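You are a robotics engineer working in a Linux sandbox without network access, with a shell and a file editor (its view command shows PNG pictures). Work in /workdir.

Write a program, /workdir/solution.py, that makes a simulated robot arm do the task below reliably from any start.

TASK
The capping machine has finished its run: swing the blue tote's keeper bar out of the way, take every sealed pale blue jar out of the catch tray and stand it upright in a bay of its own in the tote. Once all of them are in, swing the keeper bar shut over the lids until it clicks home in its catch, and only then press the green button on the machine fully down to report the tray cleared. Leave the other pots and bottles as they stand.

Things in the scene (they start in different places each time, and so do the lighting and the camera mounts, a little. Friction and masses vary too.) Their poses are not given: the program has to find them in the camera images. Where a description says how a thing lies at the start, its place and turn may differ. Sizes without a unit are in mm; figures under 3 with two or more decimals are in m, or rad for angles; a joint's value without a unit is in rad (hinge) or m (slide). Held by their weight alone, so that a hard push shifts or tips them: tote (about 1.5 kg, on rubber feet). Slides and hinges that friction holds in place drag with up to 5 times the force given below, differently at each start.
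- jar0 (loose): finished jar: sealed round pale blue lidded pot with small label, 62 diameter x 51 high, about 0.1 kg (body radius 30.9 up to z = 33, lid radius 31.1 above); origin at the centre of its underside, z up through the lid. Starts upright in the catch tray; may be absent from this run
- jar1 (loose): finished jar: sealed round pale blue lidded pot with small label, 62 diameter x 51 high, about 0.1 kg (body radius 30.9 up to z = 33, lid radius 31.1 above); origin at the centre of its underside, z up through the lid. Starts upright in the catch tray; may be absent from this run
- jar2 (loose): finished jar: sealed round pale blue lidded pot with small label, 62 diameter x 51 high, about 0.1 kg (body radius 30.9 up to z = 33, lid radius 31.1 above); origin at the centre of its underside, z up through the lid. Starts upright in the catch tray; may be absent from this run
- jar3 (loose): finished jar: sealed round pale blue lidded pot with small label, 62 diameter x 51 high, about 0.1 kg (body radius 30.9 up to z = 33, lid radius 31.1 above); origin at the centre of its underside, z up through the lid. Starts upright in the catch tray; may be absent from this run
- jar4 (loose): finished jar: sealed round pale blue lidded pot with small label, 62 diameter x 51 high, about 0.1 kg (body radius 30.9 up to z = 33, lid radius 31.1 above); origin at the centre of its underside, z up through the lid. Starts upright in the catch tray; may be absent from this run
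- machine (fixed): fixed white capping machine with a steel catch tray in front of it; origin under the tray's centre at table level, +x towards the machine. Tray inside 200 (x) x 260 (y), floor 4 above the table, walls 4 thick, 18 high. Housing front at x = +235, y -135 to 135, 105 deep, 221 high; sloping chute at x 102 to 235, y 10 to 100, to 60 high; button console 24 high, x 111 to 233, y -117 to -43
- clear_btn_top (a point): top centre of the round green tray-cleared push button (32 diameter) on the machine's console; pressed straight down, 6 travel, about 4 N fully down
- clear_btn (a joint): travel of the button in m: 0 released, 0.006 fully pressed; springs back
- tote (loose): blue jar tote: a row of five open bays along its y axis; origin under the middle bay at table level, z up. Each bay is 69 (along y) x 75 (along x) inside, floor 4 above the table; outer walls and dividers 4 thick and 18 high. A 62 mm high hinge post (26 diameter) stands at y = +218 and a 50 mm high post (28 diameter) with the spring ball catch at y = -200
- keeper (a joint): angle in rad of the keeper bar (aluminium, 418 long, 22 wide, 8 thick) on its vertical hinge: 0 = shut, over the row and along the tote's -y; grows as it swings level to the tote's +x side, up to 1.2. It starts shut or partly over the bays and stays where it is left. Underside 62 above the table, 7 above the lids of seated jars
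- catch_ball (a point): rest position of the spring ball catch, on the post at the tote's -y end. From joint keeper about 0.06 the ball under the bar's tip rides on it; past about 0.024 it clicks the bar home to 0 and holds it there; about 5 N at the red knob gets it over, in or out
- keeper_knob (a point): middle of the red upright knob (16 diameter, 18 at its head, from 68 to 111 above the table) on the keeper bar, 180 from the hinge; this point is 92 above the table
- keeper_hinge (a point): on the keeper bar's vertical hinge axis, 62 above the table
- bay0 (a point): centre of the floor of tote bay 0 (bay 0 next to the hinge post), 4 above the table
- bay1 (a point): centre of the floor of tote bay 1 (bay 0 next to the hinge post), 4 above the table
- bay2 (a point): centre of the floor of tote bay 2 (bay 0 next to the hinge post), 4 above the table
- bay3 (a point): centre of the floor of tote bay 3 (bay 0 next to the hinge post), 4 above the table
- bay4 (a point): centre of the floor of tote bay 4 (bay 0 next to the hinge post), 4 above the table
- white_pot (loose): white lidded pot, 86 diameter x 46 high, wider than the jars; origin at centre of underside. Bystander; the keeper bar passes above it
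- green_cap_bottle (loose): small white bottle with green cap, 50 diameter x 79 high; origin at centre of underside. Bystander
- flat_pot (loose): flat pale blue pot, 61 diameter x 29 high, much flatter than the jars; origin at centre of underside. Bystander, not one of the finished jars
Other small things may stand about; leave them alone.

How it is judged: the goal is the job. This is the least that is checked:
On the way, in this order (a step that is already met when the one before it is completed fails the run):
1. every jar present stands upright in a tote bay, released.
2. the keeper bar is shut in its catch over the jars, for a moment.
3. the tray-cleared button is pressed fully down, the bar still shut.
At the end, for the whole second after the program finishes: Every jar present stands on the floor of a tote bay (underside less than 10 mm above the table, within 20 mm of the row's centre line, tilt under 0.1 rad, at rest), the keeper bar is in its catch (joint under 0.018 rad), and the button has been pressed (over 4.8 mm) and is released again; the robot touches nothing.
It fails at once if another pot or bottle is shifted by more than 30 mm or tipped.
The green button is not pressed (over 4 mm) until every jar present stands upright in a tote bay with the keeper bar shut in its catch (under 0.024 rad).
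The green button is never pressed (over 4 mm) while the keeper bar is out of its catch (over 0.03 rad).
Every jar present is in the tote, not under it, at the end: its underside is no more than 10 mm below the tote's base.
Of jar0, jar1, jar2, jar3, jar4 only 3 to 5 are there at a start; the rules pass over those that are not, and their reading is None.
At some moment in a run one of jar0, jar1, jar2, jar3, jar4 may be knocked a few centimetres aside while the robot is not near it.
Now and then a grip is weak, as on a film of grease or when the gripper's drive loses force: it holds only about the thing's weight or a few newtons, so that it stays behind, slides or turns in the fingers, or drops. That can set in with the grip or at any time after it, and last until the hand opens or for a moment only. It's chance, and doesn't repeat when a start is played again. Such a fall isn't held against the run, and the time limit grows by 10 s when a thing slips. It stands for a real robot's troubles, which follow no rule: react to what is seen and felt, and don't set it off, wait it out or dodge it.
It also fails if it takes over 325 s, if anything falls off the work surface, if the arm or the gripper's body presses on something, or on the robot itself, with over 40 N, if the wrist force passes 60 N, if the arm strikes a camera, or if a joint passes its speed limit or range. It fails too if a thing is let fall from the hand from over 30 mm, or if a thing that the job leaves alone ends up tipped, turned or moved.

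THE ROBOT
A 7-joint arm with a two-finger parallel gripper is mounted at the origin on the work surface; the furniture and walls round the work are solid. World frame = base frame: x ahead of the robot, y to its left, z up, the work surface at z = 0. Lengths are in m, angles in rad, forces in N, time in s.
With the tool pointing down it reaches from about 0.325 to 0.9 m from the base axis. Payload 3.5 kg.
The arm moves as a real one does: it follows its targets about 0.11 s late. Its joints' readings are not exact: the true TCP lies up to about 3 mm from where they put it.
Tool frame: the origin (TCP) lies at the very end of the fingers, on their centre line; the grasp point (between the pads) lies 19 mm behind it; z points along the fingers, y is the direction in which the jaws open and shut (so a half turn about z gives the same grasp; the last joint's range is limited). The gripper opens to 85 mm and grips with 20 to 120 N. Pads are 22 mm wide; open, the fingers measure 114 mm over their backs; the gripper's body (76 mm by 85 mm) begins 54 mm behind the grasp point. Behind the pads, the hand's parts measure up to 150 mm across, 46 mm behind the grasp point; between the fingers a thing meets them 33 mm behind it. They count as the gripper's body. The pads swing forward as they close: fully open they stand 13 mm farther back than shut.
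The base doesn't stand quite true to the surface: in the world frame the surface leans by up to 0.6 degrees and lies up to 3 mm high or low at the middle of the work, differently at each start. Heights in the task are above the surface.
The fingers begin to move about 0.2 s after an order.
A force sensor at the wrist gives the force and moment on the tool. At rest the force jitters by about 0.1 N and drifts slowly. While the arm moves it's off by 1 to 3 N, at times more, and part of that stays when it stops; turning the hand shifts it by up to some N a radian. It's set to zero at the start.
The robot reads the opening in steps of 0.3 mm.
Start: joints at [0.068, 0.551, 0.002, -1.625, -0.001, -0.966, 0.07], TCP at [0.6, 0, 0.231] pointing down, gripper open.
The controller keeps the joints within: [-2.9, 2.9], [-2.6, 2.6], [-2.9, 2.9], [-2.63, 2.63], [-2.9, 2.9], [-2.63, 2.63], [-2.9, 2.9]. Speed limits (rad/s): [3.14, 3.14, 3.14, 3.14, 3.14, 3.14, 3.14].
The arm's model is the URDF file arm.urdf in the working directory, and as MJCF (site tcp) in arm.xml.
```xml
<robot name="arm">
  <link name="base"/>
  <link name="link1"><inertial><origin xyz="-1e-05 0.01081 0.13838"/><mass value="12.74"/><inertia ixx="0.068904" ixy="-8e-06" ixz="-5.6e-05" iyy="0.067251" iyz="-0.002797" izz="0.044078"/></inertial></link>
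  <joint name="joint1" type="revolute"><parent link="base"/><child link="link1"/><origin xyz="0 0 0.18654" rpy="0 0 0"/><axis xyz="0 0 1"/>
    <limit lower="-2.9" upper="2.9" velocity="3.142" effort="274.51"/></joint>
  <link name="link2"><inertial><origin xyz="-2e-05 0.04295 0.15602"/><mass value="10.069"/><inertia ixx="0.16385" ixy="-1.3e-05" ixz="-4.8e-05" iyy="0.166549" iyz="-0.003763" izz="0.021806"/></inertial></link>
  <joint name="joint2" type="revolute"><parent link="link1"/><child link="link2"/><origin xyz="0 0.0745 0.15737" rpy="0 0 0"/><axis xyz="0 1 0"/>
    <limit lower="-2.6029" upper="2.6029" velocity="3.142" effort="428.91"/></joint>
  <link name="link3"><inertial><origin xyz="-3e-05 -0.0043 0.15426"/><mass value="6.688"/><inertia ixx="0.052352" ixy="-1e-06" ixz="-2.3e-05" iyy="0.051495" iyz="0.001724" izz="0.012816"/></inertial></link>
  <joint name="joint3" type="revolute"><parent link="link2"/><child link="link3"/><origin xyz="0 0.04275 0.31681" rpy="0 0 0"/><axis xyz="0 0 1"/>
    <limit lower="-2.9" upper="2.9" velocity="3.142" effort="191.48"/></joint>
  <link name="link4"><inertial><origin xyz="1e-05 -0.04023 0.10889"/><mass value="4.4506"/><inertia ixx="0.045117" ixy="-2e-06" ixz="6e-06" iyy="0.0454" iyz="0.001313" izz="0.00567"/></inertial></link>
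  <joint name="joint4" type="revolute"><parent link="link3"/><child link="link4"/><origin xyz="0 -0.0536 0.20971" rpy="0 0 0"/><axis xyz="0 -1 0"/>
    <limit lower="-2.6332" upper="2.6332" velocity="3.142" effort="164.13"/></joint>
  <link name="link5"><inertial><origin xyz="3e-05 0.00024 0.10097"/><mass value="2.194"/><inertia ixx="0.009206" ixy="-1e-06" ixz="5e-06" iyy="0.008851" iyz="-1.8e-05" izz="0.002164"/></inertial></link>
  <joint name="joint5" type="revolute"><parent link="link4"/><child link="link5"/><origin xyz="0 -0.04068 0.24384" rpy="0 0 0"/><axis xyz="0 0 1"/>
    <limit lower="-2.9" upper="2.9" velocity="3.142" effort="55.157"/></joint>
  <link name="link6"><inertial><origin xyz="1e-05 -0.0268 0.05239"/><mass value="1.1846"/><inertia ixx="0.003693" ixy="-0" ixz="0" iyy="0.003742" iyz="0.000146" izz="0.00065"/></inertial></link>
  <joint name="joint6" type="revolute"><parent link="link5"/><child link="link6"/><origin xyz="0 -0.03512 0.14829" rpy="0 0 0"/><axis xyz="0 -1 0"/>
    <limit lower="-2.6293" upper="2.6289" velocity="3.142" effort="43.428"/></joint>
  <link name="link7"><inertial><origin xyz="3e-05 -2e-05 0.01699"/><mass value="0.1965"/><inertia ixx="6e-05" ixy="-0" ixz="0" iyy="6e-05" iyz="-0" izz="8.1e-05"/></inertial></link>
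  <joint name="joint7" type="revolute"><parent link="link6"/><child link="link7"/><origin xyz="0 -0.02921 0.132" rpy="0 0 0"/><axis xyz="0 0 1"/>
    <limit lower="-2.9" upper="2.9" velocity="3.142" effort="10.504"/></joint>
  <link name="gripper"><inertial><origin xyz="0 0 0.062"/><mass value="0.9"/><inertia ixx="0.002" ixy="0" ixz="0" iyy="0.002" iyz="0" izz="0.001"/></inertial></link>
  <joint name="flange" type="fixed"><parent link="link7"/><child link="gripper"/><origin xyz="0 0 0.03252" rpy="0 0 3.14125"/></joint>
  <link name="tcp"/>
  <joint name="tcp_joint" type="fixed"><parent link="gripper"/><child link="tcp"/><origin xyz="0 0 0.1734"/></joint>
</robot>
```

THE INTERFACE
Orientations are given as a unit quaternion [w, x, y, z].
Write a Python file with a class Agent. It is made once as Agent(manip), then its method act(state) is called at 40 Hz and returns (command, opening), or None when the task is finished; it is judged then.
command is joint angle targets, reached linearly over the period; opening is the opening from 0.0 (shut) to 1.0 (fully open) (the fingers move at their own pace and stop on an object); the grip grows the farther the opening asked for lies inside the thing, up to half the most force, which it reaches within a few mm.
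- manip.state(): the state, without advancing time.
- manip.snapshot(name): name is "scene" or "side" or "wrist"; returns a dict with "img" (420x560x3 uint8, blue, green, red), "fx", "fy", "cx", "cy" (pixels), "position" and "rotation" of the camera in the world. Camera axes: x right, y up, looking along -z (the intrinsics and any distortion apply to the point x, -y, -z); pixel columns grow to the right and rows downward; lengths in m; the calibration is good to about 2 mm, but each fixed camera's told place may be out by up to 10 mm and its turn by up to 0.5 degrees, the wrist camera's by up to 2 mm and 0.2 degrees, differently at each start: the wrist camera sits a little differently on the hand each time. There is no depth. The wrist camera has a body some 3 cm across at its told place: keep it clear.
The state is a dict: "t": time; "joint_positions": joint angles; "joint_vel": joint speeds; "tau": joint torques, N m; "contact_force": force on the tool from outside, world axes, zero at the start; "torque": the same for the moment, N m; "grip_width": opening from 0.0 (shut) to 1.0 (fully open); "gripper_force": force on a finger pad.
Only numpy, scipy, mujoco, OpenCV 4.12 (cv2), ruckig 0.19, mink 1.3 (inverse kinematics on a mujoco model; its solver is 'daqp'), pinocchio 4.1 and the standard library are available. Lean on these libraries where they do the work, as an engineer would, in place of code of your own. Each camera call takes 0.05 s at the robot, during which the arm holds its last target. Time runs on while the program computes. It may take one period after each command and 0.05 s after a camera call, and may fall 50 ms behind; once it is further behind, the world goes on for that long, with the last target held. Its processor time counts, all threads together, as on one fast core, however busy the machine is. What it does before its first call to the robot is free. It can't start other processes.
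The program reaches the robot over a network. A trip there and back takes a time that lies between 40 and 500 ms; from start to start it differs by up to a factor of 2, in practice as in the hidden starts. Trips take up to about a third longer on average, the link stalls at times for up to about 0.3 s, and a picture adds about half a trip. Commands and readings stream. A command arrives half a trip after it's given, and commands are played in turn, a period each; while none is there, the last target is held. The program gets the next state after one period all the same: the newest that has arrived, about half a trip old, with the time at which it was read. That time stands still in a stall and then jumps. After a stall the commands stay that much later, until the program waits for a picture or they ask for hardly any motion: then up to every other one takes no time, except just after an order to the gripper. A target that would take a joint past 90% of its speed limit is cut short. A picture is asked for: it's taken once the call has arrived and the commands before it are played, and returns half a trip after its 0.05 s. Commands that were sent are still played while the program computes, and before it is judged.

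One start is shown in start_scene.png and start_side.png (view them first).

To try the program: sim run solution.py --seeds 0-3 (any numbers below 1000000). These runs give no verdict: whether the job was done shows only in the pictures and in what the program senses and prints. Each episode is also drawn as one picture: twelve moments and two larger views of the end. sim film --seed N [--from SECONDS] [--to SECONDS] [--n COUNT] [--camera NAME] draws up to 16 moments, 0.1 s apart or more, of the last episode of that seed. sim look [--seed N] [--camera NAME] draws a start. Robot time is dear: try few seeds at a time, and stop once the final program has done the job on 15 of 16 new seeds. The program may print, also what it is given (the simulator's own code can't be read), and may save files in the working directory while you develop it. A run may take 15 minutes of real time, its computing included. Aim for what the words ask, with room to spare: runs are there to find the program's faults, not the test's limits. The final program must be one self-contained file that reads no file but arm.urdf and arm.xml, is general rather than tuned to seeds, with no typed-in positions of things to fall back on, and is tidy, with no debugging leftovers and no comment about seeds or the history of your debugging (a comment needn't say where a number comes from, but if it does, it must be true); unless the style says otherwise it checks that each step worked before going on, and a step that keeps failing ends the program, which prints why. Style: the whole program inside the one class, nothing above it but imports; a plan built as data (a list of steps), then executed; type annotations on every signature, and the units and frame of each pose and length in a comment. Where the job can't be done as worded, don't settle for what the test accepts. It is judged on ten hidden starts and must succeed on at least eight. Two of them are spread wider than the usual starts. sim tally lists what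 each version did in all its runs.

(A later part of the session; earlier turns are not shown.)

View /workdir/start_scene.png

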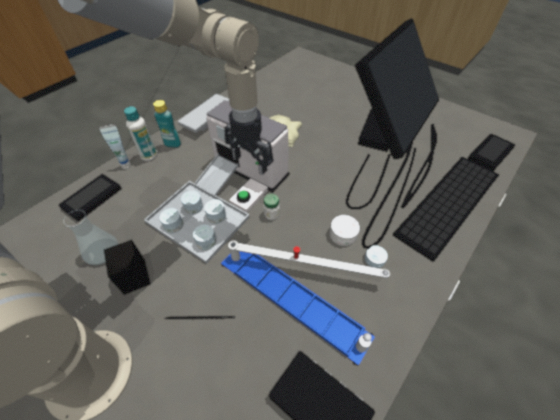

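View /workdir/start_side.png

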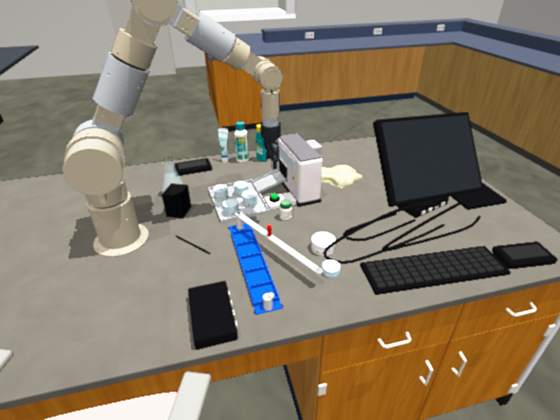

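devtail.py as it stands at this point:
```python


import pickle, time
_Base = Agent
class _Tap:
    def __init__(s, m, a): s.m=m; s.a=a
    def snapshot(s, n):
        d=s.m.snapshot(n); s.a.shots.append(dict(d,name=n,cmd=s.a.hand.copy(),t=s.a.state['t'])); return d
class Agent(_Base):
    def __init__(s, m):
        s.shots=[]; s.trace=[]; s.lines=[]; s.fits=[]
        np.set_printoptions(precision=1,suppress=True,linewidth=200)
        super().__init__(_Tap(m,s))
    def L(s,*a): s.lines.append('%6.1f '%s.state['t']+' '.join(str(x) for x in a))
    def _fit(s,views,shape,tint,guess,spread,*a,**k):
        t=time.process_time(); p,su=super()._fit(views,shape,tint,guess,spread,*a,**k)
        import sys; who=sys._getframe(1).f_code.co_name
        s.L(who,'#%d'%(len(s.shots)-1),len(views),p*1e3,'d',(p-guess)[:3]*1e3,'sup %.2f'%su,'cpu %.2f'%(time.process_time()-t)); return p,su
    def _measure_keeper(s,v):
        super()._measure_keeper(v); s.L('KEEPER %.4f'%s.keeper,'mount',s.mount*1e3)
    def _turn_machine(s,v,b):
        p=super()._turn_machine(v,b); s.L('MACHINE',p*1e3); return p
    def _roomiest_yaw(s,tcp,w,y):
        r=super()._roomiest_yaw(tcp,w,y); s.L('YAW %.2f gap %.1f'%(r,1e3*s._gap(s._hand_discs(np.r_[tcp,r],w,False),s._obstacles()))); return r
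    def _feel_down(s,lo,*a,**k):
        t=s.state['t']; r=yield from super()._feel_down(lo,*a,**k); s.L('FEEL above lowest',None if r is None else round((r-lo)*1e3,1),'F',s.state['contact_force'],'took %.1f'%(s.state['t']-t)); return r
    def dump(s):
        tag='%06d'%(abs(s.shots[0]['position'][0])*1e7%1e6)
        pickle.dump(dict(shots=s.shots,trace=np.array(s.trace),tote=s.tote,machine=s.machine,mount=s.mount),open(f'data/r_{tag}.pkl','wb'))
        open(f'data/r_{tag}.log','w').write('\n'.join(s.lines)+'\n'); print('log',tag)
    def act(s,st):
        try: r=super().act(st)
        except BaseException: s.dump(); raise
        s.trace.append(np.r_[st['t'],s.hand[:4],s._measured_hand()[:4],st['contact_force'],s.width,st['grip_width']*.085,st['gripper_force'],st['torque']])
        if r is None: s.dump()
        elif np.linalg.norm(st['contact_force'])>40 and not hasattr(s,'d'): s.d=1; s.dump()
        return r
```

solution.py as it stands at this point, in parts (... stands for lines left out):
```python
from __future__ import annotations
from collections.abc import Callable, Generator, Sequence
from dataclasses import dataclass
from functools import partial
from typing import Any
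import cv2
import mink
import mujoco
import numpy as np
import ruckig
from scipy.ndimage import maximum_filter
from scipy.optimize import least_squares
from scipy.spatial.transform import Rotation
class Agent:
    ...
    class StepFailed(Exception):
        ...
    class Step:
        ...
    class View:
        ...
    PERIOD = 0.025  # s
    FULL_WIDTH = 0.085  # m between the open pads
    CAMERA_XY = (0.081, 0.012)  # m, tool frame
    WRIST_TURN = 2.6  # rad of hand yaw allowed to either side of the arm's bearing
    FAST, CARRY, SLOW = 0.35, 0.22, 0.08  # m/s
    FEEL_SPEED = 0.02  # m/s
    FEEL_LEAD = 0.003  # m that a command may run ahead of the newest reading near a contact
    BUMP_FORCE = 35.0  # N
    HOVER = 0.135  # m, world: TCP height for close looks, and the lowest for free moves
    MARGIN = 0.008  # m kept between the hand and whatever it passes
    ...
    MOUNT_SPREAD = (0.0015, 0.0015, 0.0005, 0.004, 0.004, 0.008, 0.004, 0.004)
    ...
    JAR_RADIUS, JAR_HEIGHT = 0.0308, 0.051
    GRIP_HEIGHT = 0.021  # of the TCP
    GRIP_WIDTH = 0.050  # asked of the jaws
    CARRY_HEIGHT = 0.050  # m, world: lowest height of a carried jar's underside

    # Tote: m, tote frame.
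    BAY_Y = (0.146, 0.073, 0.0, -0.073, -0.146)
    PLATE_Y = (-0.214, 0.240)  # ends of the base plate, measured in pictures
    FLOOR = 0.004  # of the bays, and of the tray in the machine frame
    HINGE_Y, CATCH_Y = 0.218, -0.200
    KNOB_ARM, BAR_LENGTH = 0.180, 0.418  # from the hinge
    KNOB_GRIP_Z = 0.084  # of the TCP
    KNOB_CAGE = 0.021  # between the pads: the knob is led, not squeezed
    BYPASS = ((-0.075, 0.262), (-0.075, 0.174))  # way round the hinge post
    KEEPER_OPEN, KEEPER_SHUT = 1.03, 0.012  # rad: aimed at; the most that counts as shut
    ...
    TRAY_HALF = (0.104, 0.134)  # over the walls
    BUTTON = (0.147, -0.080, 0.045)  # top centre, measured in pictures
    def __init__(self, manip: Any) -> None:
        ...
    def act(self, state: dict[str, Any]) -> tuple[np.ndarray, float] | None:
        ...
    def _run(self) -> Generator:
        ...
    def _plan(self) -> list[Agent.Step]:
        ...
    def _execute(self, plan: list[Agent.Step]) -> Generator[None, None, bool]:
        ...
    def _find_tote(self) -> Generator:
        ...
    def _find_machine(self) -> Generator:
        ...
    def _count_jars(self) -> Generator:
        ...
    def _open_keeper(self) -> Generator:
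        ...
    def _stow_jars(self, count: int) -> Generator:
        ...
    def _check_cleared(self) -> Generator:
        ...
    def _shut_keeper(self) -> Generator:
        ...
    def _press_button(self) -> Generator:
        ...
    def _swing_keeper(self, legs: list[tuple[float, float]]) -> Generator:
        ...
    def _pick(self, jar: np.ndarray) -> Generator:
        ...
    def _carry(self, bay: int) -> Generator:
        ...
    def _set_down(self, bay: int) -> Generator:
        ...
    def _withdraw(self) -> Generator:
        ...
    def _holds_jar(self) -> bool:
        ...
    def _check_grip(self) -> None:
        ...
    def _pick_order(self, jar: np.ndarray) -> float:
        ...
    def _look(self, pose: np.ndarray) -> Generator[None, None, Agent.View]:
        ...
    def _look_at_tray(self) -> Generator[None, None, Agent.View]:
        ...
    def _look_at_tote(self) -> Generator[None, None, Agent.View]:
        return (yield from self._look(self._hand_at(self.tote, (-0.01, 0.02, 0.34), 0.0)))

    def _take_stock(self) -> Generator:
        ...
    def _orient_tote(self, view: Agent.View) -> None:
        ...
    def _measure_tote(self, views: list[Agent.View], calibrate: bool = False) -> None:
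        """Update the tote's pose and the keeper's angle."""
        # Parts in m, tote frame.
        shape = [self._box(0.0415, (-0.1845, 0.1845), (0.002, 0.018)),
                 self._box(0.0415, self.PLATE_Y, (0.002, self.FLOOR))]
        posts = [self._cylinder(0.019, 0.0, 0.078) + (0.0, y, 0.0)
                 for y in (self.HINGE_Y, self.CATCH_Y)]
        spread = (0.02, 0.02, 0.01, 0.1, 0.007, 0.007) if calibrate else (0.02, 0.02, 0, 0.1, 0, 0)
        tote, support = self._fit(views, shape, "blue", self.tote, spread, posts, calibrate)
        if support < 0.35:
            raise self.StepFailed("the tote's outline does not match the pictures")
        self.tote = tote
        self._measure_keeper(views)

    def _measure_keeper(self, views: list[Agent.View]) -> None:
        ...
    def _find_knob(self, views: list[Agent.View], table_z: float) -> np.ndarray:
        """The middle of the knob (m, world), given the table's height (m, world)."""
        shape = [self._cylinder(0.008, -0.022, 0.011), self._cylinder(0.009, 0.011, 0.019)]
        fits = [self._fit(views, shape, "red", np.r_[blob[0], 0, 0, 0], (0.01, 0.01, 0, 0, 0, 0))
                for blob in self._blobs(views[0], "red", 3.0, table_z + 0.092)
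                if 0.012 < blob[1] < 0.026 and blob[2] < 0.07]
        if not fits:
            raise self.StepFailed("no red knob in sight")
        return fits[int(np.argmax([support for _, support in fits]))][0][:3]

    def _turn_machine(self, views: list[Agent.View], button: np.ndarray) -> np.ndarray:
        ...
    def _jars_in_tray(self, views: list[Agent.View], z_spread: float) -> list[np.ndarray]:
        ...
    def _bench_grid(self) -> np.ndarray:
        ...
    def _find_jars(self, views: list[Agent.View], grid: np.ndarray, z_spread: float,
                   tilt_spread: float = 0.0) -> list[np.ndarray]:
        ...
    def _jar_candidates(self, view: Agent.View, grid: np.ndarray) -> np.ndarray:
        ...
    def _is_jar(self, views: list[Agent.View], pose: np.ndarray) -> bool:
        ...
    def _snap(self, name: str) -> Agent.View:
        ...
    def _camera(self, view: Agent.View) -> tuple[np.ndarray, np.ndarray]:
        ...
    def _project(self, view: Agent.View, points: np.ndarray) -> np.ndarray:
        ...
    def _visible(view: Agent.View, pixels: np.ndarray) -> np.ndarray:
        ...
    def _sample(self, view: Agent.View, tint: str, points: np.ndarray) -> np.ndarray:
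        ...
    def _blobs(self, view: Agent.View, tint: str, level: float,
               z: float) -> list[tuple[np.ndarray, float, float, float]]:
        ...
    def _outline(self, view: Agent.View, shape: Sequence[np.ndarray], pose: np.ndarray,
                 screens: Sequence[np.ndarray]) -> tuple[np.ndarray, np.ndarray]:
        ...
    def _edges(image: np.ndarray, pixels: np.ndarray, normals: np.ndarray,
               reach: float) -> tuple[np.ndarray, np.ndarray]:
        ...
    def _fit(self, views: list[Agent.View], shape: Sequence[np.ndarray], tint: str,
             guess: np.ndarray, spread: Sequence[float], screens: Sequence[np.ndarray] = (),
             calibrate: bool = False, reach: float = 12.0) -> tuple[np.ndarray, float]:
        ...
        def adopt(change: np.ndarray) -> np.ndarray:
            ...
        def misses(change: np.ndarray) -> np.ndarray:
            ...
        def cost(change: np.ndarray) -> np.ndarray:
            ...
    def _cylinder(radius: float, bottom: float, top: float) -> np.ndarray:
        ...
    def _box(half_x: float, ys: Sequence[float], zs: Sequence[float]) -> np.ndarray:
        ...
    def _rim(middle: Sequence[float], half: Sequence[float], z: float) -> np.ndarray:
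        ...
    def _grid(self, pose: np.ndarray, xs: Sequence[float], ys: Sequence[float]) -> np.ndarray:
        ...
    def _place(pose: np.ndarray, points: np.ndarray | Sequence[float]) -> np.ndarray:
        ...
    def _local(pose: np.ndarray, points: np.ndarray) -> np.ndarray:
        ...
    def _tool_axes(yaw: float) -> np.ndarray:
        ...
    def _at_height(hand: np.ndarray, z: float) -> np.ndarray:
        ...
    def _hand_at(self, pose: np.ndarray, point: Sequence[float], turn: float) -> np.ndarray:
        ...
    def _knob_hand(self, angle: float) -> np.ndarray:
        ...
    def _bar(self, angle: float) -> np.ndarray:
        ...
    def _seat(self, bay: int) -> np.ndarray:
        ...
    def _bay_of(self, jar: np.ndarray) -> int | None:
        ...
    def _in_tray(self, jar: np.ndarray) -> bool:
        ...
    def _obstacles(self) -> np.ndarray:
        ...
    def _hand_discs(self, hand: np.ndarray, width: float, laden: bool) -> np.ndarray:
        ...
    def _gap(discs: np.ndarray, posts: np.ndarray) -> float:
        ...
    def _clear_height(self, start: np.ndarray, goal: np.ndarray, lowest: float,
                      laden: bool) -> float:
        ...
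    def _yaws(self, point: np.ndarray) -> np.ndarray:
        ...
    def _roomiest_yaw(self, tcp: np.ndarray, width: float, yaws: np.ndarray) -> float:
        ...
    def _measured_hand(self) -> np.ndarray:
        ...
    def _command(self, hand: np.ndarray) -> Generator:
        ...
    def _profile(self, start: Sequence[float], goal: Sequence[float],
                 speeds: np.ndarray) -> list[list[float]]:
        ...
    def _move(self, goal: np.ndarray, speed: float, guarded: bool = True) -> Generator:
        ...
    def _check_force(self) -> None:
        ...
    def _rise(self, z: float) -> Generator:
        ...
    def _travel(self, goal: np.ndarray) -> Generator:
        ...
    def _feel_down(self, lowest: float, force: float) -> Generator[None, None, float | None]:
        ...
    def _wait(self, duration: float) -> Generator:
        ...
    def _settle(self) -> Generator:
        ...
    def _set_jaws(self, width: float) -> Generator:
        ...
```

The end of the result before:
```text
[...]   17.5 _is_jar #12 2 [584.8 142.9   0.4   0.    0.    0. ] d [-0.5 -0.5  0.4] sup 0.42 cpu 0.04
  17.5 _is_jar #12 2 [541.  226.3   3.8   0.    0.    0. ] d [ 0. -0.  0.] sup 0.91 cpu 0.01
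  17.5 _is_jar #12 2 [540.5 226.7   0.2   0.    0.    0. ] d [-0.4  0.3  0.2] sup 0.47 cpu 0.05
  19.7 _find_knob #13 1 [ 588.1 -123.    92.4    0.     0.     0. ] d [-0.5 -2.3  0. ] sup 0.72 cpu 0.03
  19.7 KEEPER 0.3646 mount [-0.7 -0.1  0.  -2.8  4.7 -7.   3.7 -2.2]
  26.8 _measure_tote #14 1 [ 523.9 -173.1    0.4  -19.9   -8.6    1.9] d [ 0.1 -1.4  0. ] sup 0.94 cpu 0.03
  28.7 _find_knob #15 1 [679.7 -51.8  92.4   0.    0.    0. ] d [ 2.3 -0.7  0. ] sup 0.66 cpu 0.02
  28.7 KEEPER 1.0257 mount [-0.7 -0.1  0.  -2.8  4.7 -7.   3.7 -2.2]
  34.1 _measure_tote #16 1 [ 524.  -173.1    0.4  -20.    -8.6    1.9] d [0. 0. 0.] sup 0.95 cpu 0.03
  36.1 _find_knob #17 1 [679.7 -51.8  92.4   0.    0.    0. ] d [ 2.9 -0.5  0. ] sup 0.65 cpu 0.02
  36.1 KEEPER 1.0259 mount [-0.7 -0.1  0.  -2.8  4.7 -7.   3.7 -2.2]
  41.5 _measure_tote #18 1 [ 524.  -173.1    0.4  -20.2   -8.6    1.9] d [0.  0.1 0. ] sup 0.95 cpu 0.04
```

```bash
cd /workdir; cat > show.py <<'E'
import sys,pickle,cv2,numpy as np
S=pickle.load(open(f'data/r_{sys.argv[1]}.pkl','rb'))['shots']
I=[cv2.putText(S[int(i)]['img'].copy(),'#%s t=%.0f'%(i,S[int(i)]['t']),(5,18),0,.6,(0,255,255),2) for i in sys.argv[2:]]
while len(I)%3: I.append(I[0]*0)
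cv2.imwrite('m.png',np.vstack([np.hstack(I[i:i+3]) for i in range(0,len(I),3)]))
E
python3 show.py 662403 2 3 4 5 6 7 12 13 14
```

View /workdir/m.png

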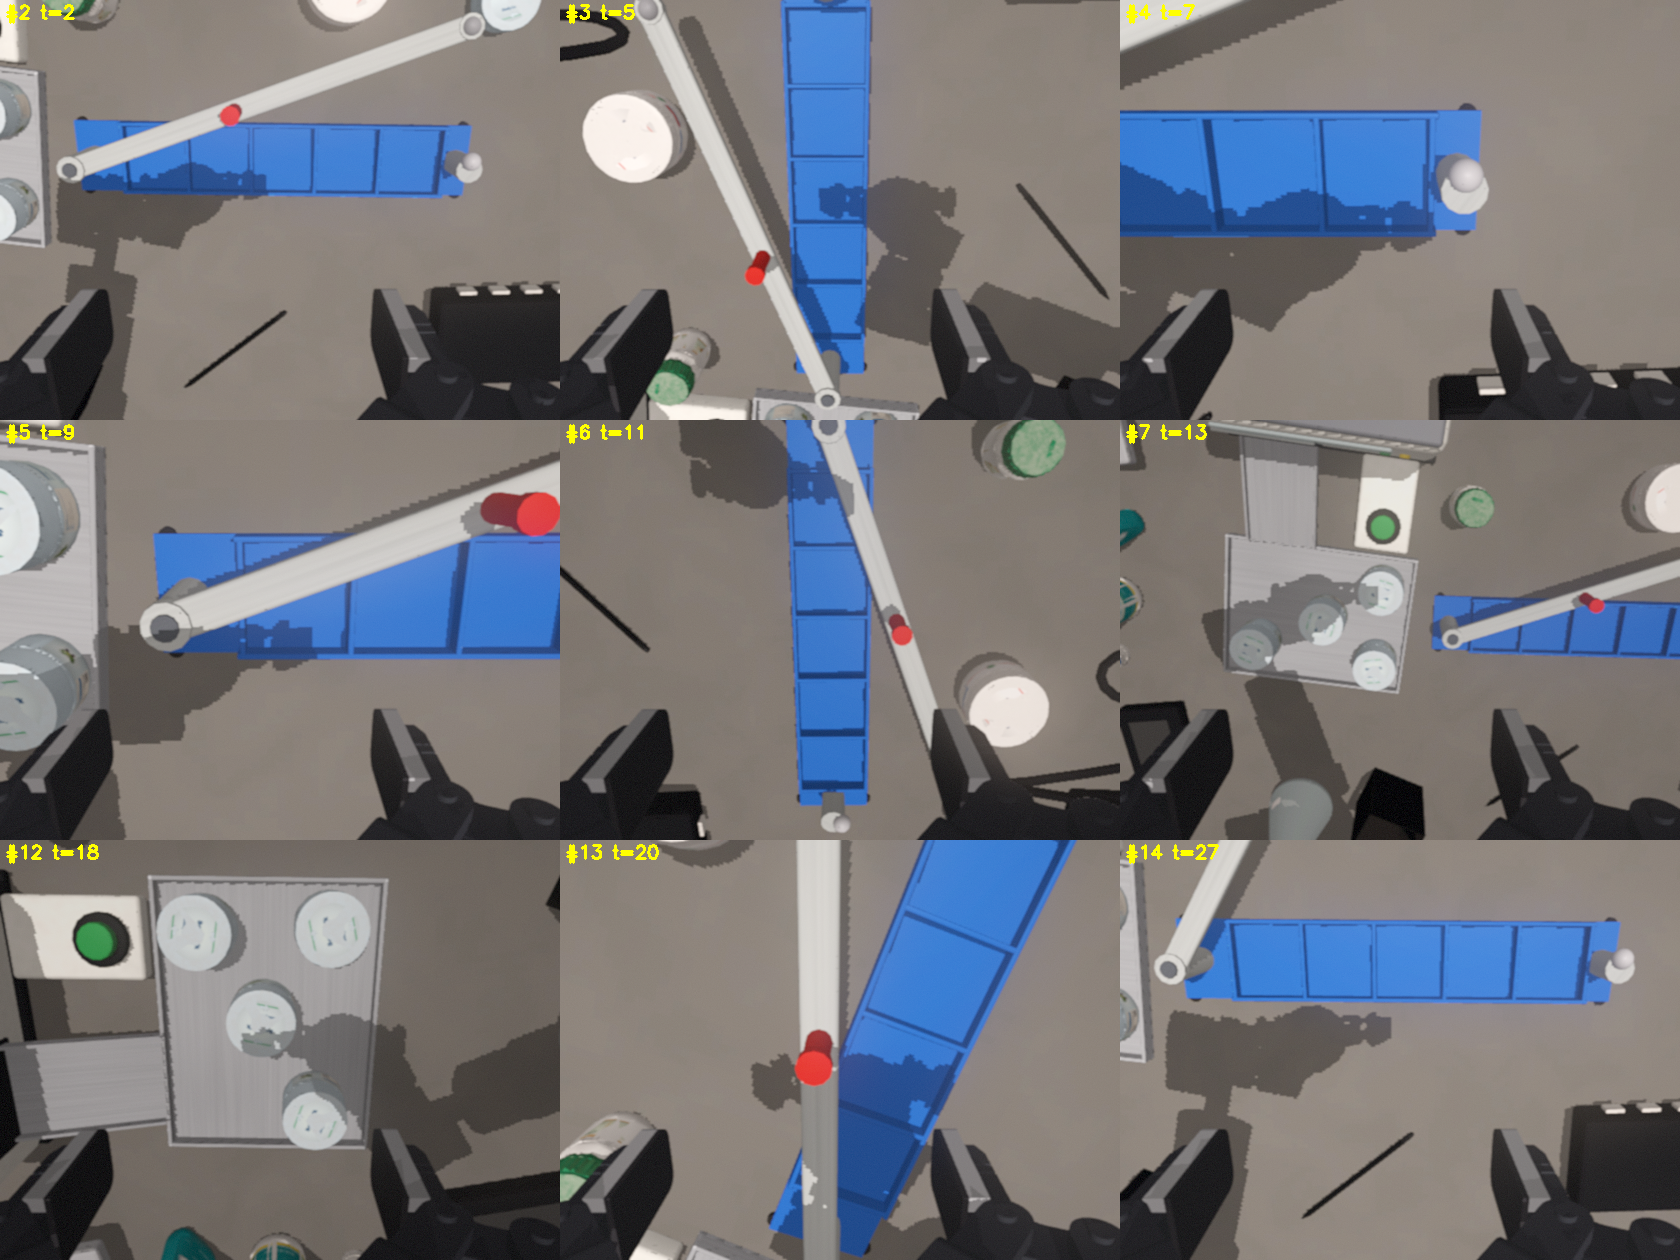

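```bash
cd /workdir; sed -i 's|        return (yield from self._look(self._hand_at(self.tote, (-0.01, 0.02, 0.34), 0.0)))|        point = (0.10 * np.sin(self.keeper), 0.02, 0.35)  # m, tote frame: the knob is in view too\n        return (yield from self._look(self._hand_at(self.tote, point, 0.0)))|' solution.py
cat > off.py <<'E'
import pickle,numpy as np,cv2,sys
from solution import Agent
np.set_printoptions(precision=1,suppress=True,linewidth=200)
class M:
    def snapshot(s,n): return s.d
def load(tag):
    D=pickle.load(open(f'data/r_{tag}.pkl','rb')); m=M(); a=Agent(m); V=[]
    for d in D['shots']:
        m.d=d; a.hand=d['cmd']; V.append(a._snap(d['name']))
    a.tote=D['tote'];a.machine=D['machine'];a.mount=D['mount']
    return a,V,D
E
cat > t1.py <<'E'
from off import *
a,V,D=load(sys.argv[1])
a._measure_tote(V[2:7],True); print(a.tote*1e3,a.mount*1e3)
shape=[a._box(0.0415, (-0.1845, 0.1845), (0.002, 0.018)),a._box(0.0415, a.PLATE_Y, (0.002, .004))]
posts = [a._cylinder(0.019, 0.0, 0.078) + (0.0, y, 0.0) for y in (a.HINGE_Y, a.CATCH_Y)]
ims=[]
for i in (2,3,4,5,6,14):
    v=V[i];P,N=a._outline(v,shape,a.tote,posts);u=a._project(v,a._place(a.tote,P));T,ok=a._edges(v.tints['blue'],u,N,4)
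    rr=((T-u)*N).sum(1); print(i,[(round(float(np.median(rr[m&ok])),2),int((m&ok).sum())) if (m&ok).any() else None for m in (P[:,0]>.0414,P[:,0]<-.0414,P[:,1]>a.PLATE_Y[1]-1e-4,P[:,1]<a.PLATE_Y[0]+1e-4)])
    X,Y=np.meshgrid(np.arange(-.045,.045,.00033),np.arange(-.25,.25,.00033),indexing='ij')
    im=cv2.remap(D['shots'][i]['img'],a._project(v,a._place(a.tote,np.dstack([X,Y,X*0+.018]))).astype(np.float32),None,cv2.INTER_CUBIC)
    for y in np.arange(-2.5,3)*.073:
        for e in (-.002,.002):
            j=int(round((y+e+.25)/.00033)); cv2.line(im,(j,110),(j,160),(0,255,255))
    ims.append(im)
cv2.imwrite('m.png',np.vstack(ims))
k=a._find_knob(V[2:7],a.tote[2])
for dr in (0,-.0003,-.0006):
  for lo in (-.022,-.02):
    shape = [a._cylinder(0.008+dr, lo, 0.011), a._cylinder(0.009+dr, 0.011, 0.019)]
    for S in ([2,3,5,6,13],[13]):
        p,s=a._fit([V[i] for i in S],shape,'red',np.r_[k,0,0,0],(.01,.01,.01*(len(S)>1),0,0,0)); print(dr,lo,p*1e3,s,np.linalg.norm(a._local(a.tote,p[:3])[:2]-(0,.218)))
E
python3 t1.py 662403
```

View /workdir/m.png

```text
[ 524.  -171.9    0.6  -19.8  -14.3    2.2] [-0.5  0.   0.  -2.6  4.4 -6.9  3.5 -2.5]
2 [(-0.25, 206), (-0.25, 126), (0.25, 10), (0.75, 10)]
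3 [(0.25, 108), (0.25, 126), (0.25, 9), None]
4 [(0.0, 222), (0.0, 107), None, (0.5, 14)]
5 [(-0.25, 161), (-0.25, 118), (0.75, 17), None]
6 [(0.0, 107), (0.0, 125), None, (0.25, 11)]
14 [(0.0, 259), (-0.37, 140), (0.75, 7), (1.25, 13)]
0 -0.022 [ 587.2 -123.9   93.2    0.     0.     0. ] 0.5771144278606966 0.1801348010459075
0 -0.022 [ 588.1 -123.2   92.6    0.     0.     0. ] 0.7169811320754716 0.17983778233197895
0 -0.02 [ 587.1 -123.5   92.7    0.     0.     0. ] 0.7064676616915423 0.17977487132840492
0 -0.02 [ 588.1 -123.2   92.6    0.     0.     0. ] 0.8113207547169812 0.1797922599917835
-0.0003 -0.022 [ 587.  -123.4   93.6    0.     0.     0. ] 0.8059701492537313 0.17971858784205735
-0.0003 -0.022 [ 587.9 -122.8   92.6    0.     0.     0. ] 0.8653846153846154 0.1793955955920628
-0.0003 -0.02 [ 587.  -123.3   92.6    0.     0.     0. ] 0.8367346938775511 0.17960743758296338
-0.0003 -0.02 [ 587.8 -123.    92.6    0.     0.     0. ] 0.8823529411764706 0.1796023101422207
-0.0006 -0.022 [ 587.1 -123.3   93.5    0.     0.     0. ] 0.9128205128205128 0.17956409412983526
-0.0006 -0.022 [ 587.7 -122.9   92.6    0.     0.     0. ] 0.94 0.1793780116998333
-0.0006 -0.02 [ 587.2 -123.2   92.7    0.     0.     0. ] 0.890625 0.17950710047075746
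-0.0006 -0.02 [ 587.7 -123.1   92.6    0.     0.     0. ] 0.88 0.17958660962707257
```

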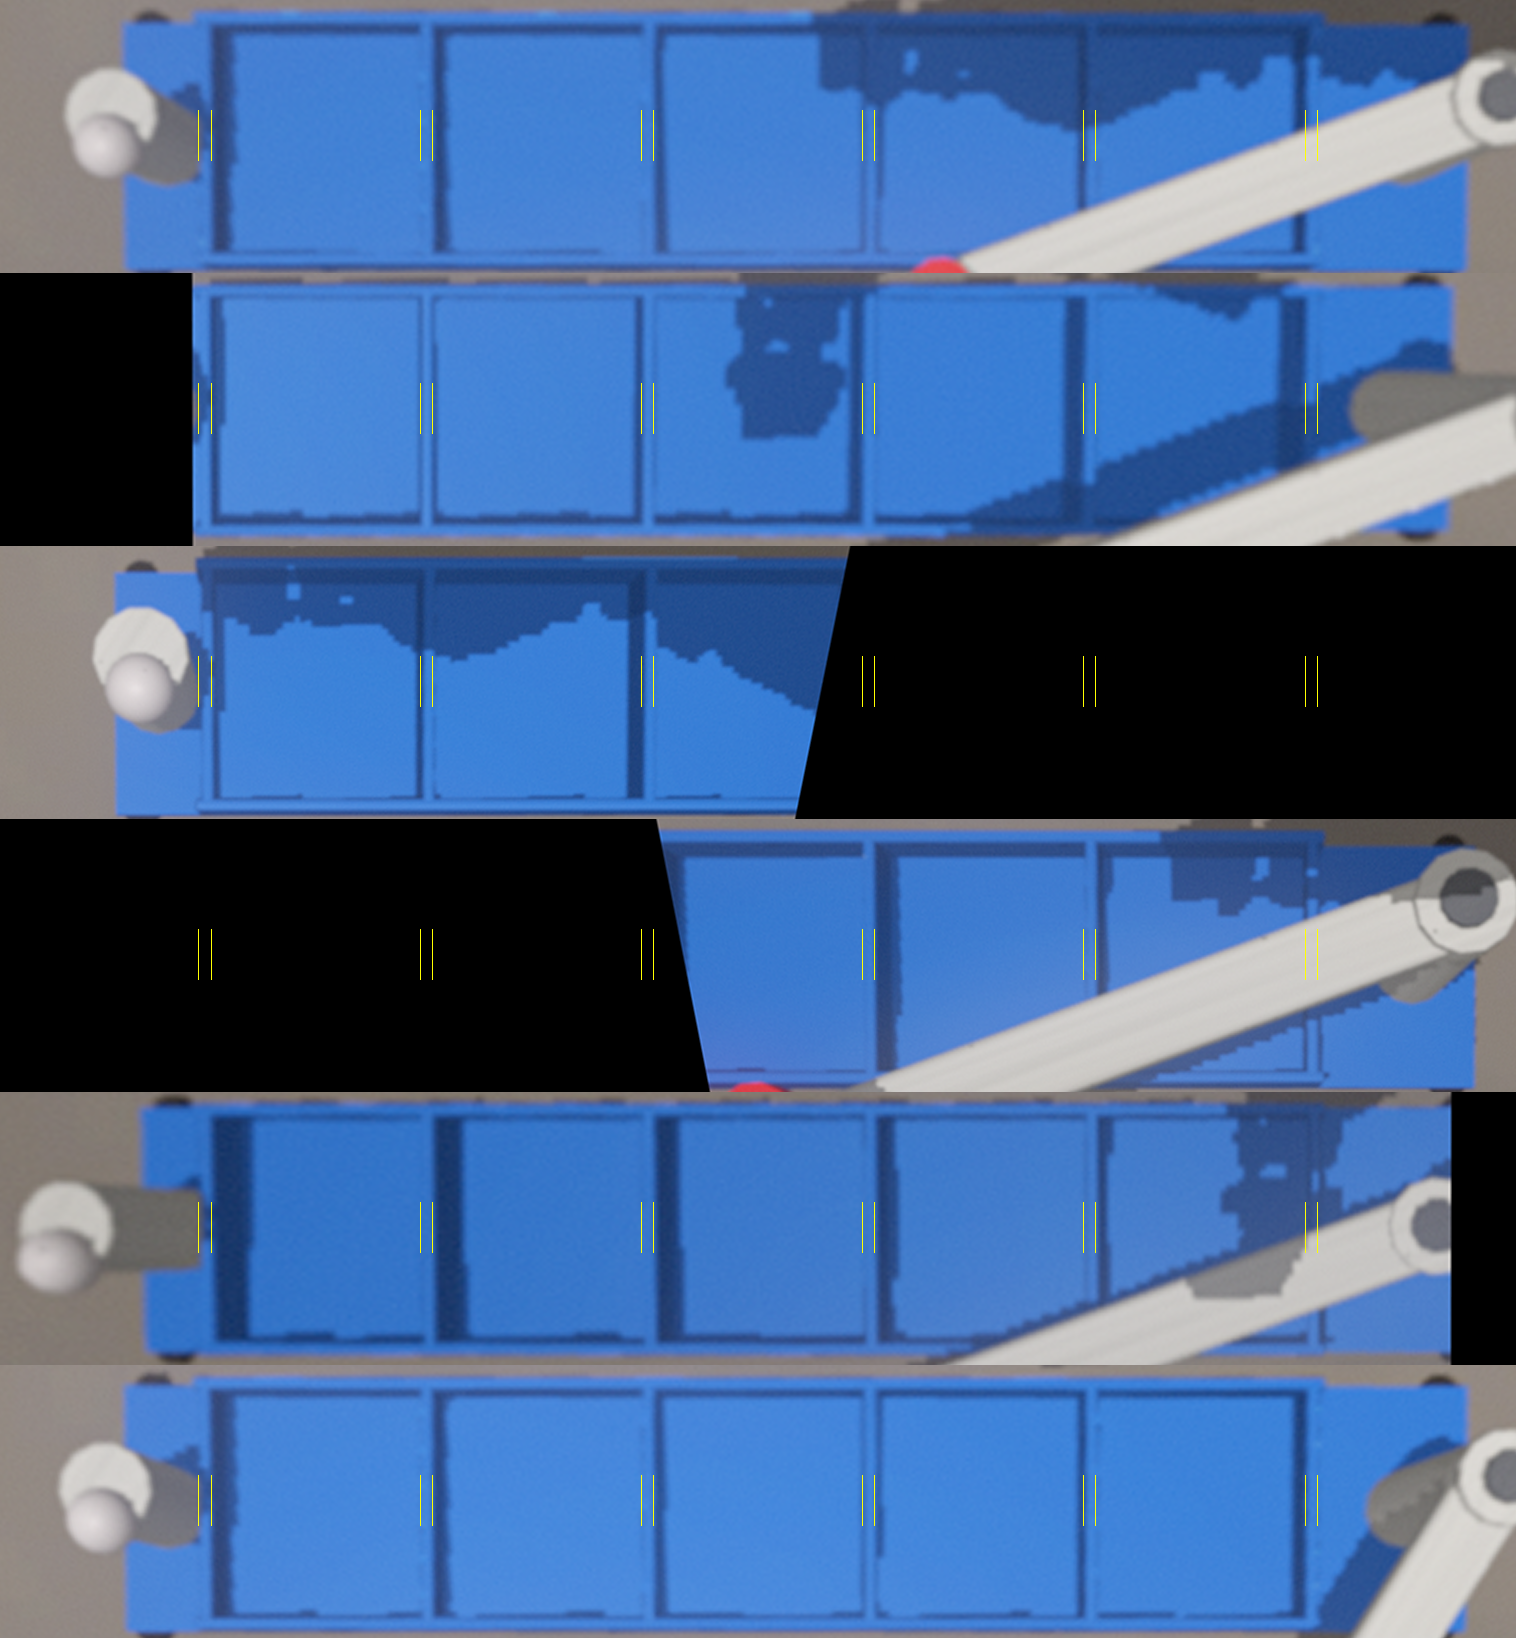

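```bash
cd /workdir; python3 - <<'E'
s=open('solution.py').read()
s=s.replace("(-0.214, 0.240)","(-0.2146, 0.2405)").replace("0.1, 0.007, 0.007)","0.1, 0.002, 0.007)")
s=s.replace("self._cylinder(0.008, -0.022, 0.011), self._cylinder(0.009, 0.011, 0.019)","self._cylinder(0.0076, -0.021, 0.011), self._cylinder(0.0086, 0.011, 0.019)")
open('solution.py','w').write(s)
E
cat > go.sh <<'E'
cat solution.py devtail.py > dev.py; sim run dev.py --seeds $1
E
sh go.sh 1; grep -v -e _is_jar data/r_662403.log | tail -n +18
```

```text
seed 1: ran (149.62 s, 1.25 s of it while the program computed)
  peaks (forces smoothed over 0.04 s; joint_speed as a share of its limit): {'wrist_N': 33.31, 'joint_speed': 0.67}
  printed:
    114 s: 'shut the keeper bar', try 1: the bar stands at 0.046 rad, out of its catch
    125 s: 'shut the keeper bar', try 2: the bar stands at 0.046 rad, out of its catch
    136 s: 'shut the keeper bar', try 3: the bar stands at 0.047 rad, out of its catch
    148 s: 'shut the keeper bar', try 4: the bar stands at 0.046 rad, out of its catch
    Stopped: 'shut the keeper bar' failed 4 times.
    log 662403
seed 1 drawn, picture: /workdir/pics/film_7_1.png
1 run
  17.4 _find_jars #12 2 [585.4 143.6   4.9   0.    0.    0. ] d [ 2.  -0.2  0.9] sup 0.93 cpu 0.03
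  17.4 _find_jars #12 2 [541.  226.4   3.8   0.    0.    0. ] d [ 0.   0.9 -0.2] sup 0.92 cpu 0.03
  19.6 _find_knob #13 1 [ 587.6 -122.7   92.1    0.     0.     0. ] d [ 1.4 -1.6  0. ] sup 0.88 cpu 0.02
  19.6 KEEPER 0.3589 mount [-0.6  0.2  0.  -2.1  4.5 -6.8  3.7 -2.6]
  26.6 _measure_tote #14 1 [ 523.9 -172.     0.1  -20.8   -0.4    1.6] d [ 0.  -0.2  0. ] sup 0.96 cpu 0.04
  26.6 _find_knob #14 1 [679.4 -51.8  92.1   0.    0.    0. ] d [ 0.2 -1.1  0. ] sup 1.00 cpu 0.02
  26.6 KEEPER 1.0178 mount [-0.6  0.2  0.  -2.1  4.5 -6.8  3.7 -2.6]
  28.8 _find_jars #15 1 [472.7 153.8   4.9   0.    0.    0. ] d [1.  0.4 0. ] sup 1.00 cpu 0.02
  28.8 _find_jars #15 1 [585.4 143.4   4.9   0.    0.    0. ] d [-2.   0.2  0.1] sup 0.99 cpu 0.02
  28.8 _find_jars #15 1 [541.  226.    4.8   0.    0.    0. ] d [ 0.   0.5 -0.1] sup 0.96 cpu 0.02
  28.8 _find_jars #15 1 [503.  326.    4.8   0.    0.    0. ] d [-2.1 -0.7 -0. ] sup 0.86 cpu 0.02
  28.8 YAW 0.75 gap 33.3
  31.6 _pick #16 1 [472.  153.8   4.9   0.    0.    0. ] d [-0.7 -0.1  0. ] sup 0.95 cpu 0.01
  34.7 YAW -1.59 gap 38.1
  43.5 FEEL above lowest 10.5 F [-0.4  1.7  3.9] took 2.2
  45.2 _set_down #17 1 [ 522.4 -318.     3.9  -20.8   -0.4    1.6] d [ 1.6 -0.   0. ] sup 0.52 cpu 0.03
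  47.7 _find_jars #18 1 [562.2 177.3   4.8   0.    0.    0. ] d [-1.3 -1.2 -0. ] sup 1.00 cpu 0.02
  47.7 _find_jars #18 1 [527.1 251.2   4.8   0.    0.    0. ] d [-0.9 -0.1 -0.1] sup 0.81 cpu 0.02
  47.7 _find_jars #18 1 [503.1 326.    4.8   0.    0.    0. ] d [-2.  -0.7 -0. ] sup 0.79 cpu 0.02
  47.7 YAW -0.82 gap 35.4
  49.4 _pick #19 1 [562.1 177.8   4.8   0.    0.    0. ] d [-0.1  0.5  0. ] sup 0.83 cpu 0.02
  52.6 YAW -1.59 gap 42.8
  59.6 FEEL above lowest 10.5 F [-0.2  2.3  4.6] took 2.2
  61.2 _set_down #20 1 [ 523.8 -244.7    4.   -20.8   -0.4    1.6] d [1.4 0.2 0. ] sup 0.58 cpu 0.03
  63.5 _find_jars #21 1 [527.  251.3   4.7   0.    0.    0. ] d [-1.1 -0.  -0.1] sup 0.80 cpu 0.02
  63.5 _find_jars #21 1 [503.  326.    4.8   0.    0.    0. ] d [-2.1 -0.7 -0. ] sup 0.77 cpu 0.02
  63.5 YAW -1.72 gap 27.4
  65.0 _pick #22 1 [527.2 251.3   4.7   0.    0.    0. ] d [0.3 0.  0. ] sup 0.86 cpu 0.03
  68.2 YAW -1.59 gap 42.8
  75.1 FEEL above lowest 9.8 F [-0.5  0.9  6.6] took 2.3
  76.8 _set_down #23 1 [ 525.1 -171.8    4.1  -20.8   -0.4    1.6] d [1.3 0.2 0. ] sup 0.63 cpu 0.02
  78.9 _find_jars #24 1 [502.9 325.9   4.8   0.    0.    0. ] d [-2.1 -0.8 -0. ] sup 0.87 cpu 0.02
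  78.9 YAW -1.07 gap 93.7
  80.4 _pick #25 1 [502.7 326.1   4.8   0.    0.    0. ] d [-0.3  0.2  0. ] sup 0.95 cpu 0.02
  83.5 YAW -1.59 gap 42.8
  90.5 FEEL above lowest 9.5 F [-0.5  2.2  6.3] took 2.3
  92.1 _set_down #26 1 [526.6 -98.7   4.2 -20.8  -0.4   1.6] d [1.3 0.2 0. ] sup 0.63 cpu 0.03
  94.2 _measure_tote #27 1 [ 523.8 -171.9    0.1  -20.8   -0.4    1.6] d [-0.  0.  0.] sup 0.84 cpu 0.03
  94.2 _find_knob #27 1 [679.4 -51.8  92.1   0.    0.    0. ] d [ 0.8 -1.3  0. ] sup 0.97 cpu 0.01
  94.2 KEEPER 1.0175 mount [-0.6  0.2  0.  -2.1  4.5 -6.8  3.7 -2.6]
  99.7 _find_jars #30 4 [ 523.6 -100.9    8.     0.    66.4  -38.1] d [-1.7 -1.   3.8] sup 0.78 cpu 0.08
  99.7 _find_jars #30 4 [ 521.4 -171.9    8.     0.    75.5    7.2] d [-2.4  0.   3.9] sup 0.60 cpu 0.08
  99.7 _find_jars #30 4 [ 523.9 -245.5    8.     0.   -22.5    8.8] d [ 1.6 -1.6  4. ] sup 0.59 cpu 0.06
  99.7 _find_jars #30 4 [ 519.1 -318.7    7.9    0.    62.5   -1.1] d [-1.7  1.2  4. ] sup 0.63 cpu 0.06
  99.7 _find_jars #30 4 [700.6  44.4  -5.4   0.   36.  200.4] d [ 0.4 11.9 -9.9] sup 0.24 cpu 0.09
 102.2 _find_knob #31 1 [679.2 -51.4  92.1   0.    0.    0. ] d [ 1.7 -0.5  0. ] sup 0.86 cpu 0.02
 102.2 KEEPER 1.0189 mount [-0.6  0.2  0.  -2.1  4.5 -6.8  3.7 -2.6]
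 113.9 _measure_tote #32 1 [ 523.9 -172.     0.1  -20.5   -0.4    1.6] d [ 0.  -0.1  0. ] sup 0.99 cpu 0.04
 113.9 _find_knob #32 1 [ 532.8 -132.7   92.1    0.     0.     0. ] d [ 1.6 -1.1  0. ] sup 0.96 cpu 0.02
 113.9 KEEPER 0.0457 mount [-0.6  0.2  0.  -2.1  4.5 -6.8  3.7 -2.6]
 116.3 _find_knob #33 1 [ 533.9 -132.5   92.1    0.     0.     0. ] d [ 0.5 -1.8  0. ] sup 0.96 cpu 0.02
 116.3 KEEPER 0.0520 mount [-0.6  0.2  0.  -2.1  4.5 -6.8  3.7 -2.6]
 125.0 _measure_tote #34 1 [ 523.9 -172.     0.1  -20.6   -0.4    1.6] d [-0. -0.  0.] sup 0.99 cpu 0.03
 125.0 _find_knob #34 1 [ 532.9 -132.7   92.1    0.     0.     0. ] d [ 1.6 -1.1  0. ] sup 0.96 cpu 0.02
 125.0 KEEPER 0.0464 mount [-0.6  0.2  0.  -2.1  4.5 -6.8  3.7 -2.6]
 127.5 _find_knob #35 1 [ 534.  -132.5   92.1    0.     0.     0. ] d [-1.3 -1.3  0. ] sup 0.94 cpu 0.02
 127.5 KEEPER 0.0523 mount [-0.6  0.2  0.  -2.1  4.5 -6.8  3.7 -2.6]
 136.4 _measure_tote #36 1 [ 523.9 -172.     0.1  -20.5   -0.4    1.6] d [-0. -0.  0.] sup 0.99 cpu 0.04
 136.4 _find_knob #36 1 [ 533.  -132.8   92.1    0.     0.     0. ] d [ 1.8 -1.3  0. ] sup 1.00 cpu 0.02
 136.4 KEEPER 0.0467 mount [-0.6  0.2  0.  -2.1  4.5 -6.8  3.7 -2.6]
 138.8 _find_knob #37 1 [ 534.  -132.5   92.1    0.     0.     0. ] d [-1.2 -1.6  0. ] sup 0.96 cpu 0.02
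 138.8 KEEPER 0.0526 mount [-0.6  0.2  0.  -2.1  4.5 -6.8  3.7 -2.6]
 147.6 _measure_tote #38 1 [ 523.9 -172.     0.1  -20.5   -0.4    1.6] d [0. 0. 0.] sup 0.99 cpu 0.05
 147.6 _find_knob #38 1 [ 532.9 -132.8   92.1    0.     0.     0. ] d [ 1.8 -1.7  0. ] sup 0.92 cpu 0.03
 147.6 KEEPER 0.0463 mount [-0.6  0.2  0.  -2.1  4.5 -6.8  3.7 -2.6]
```

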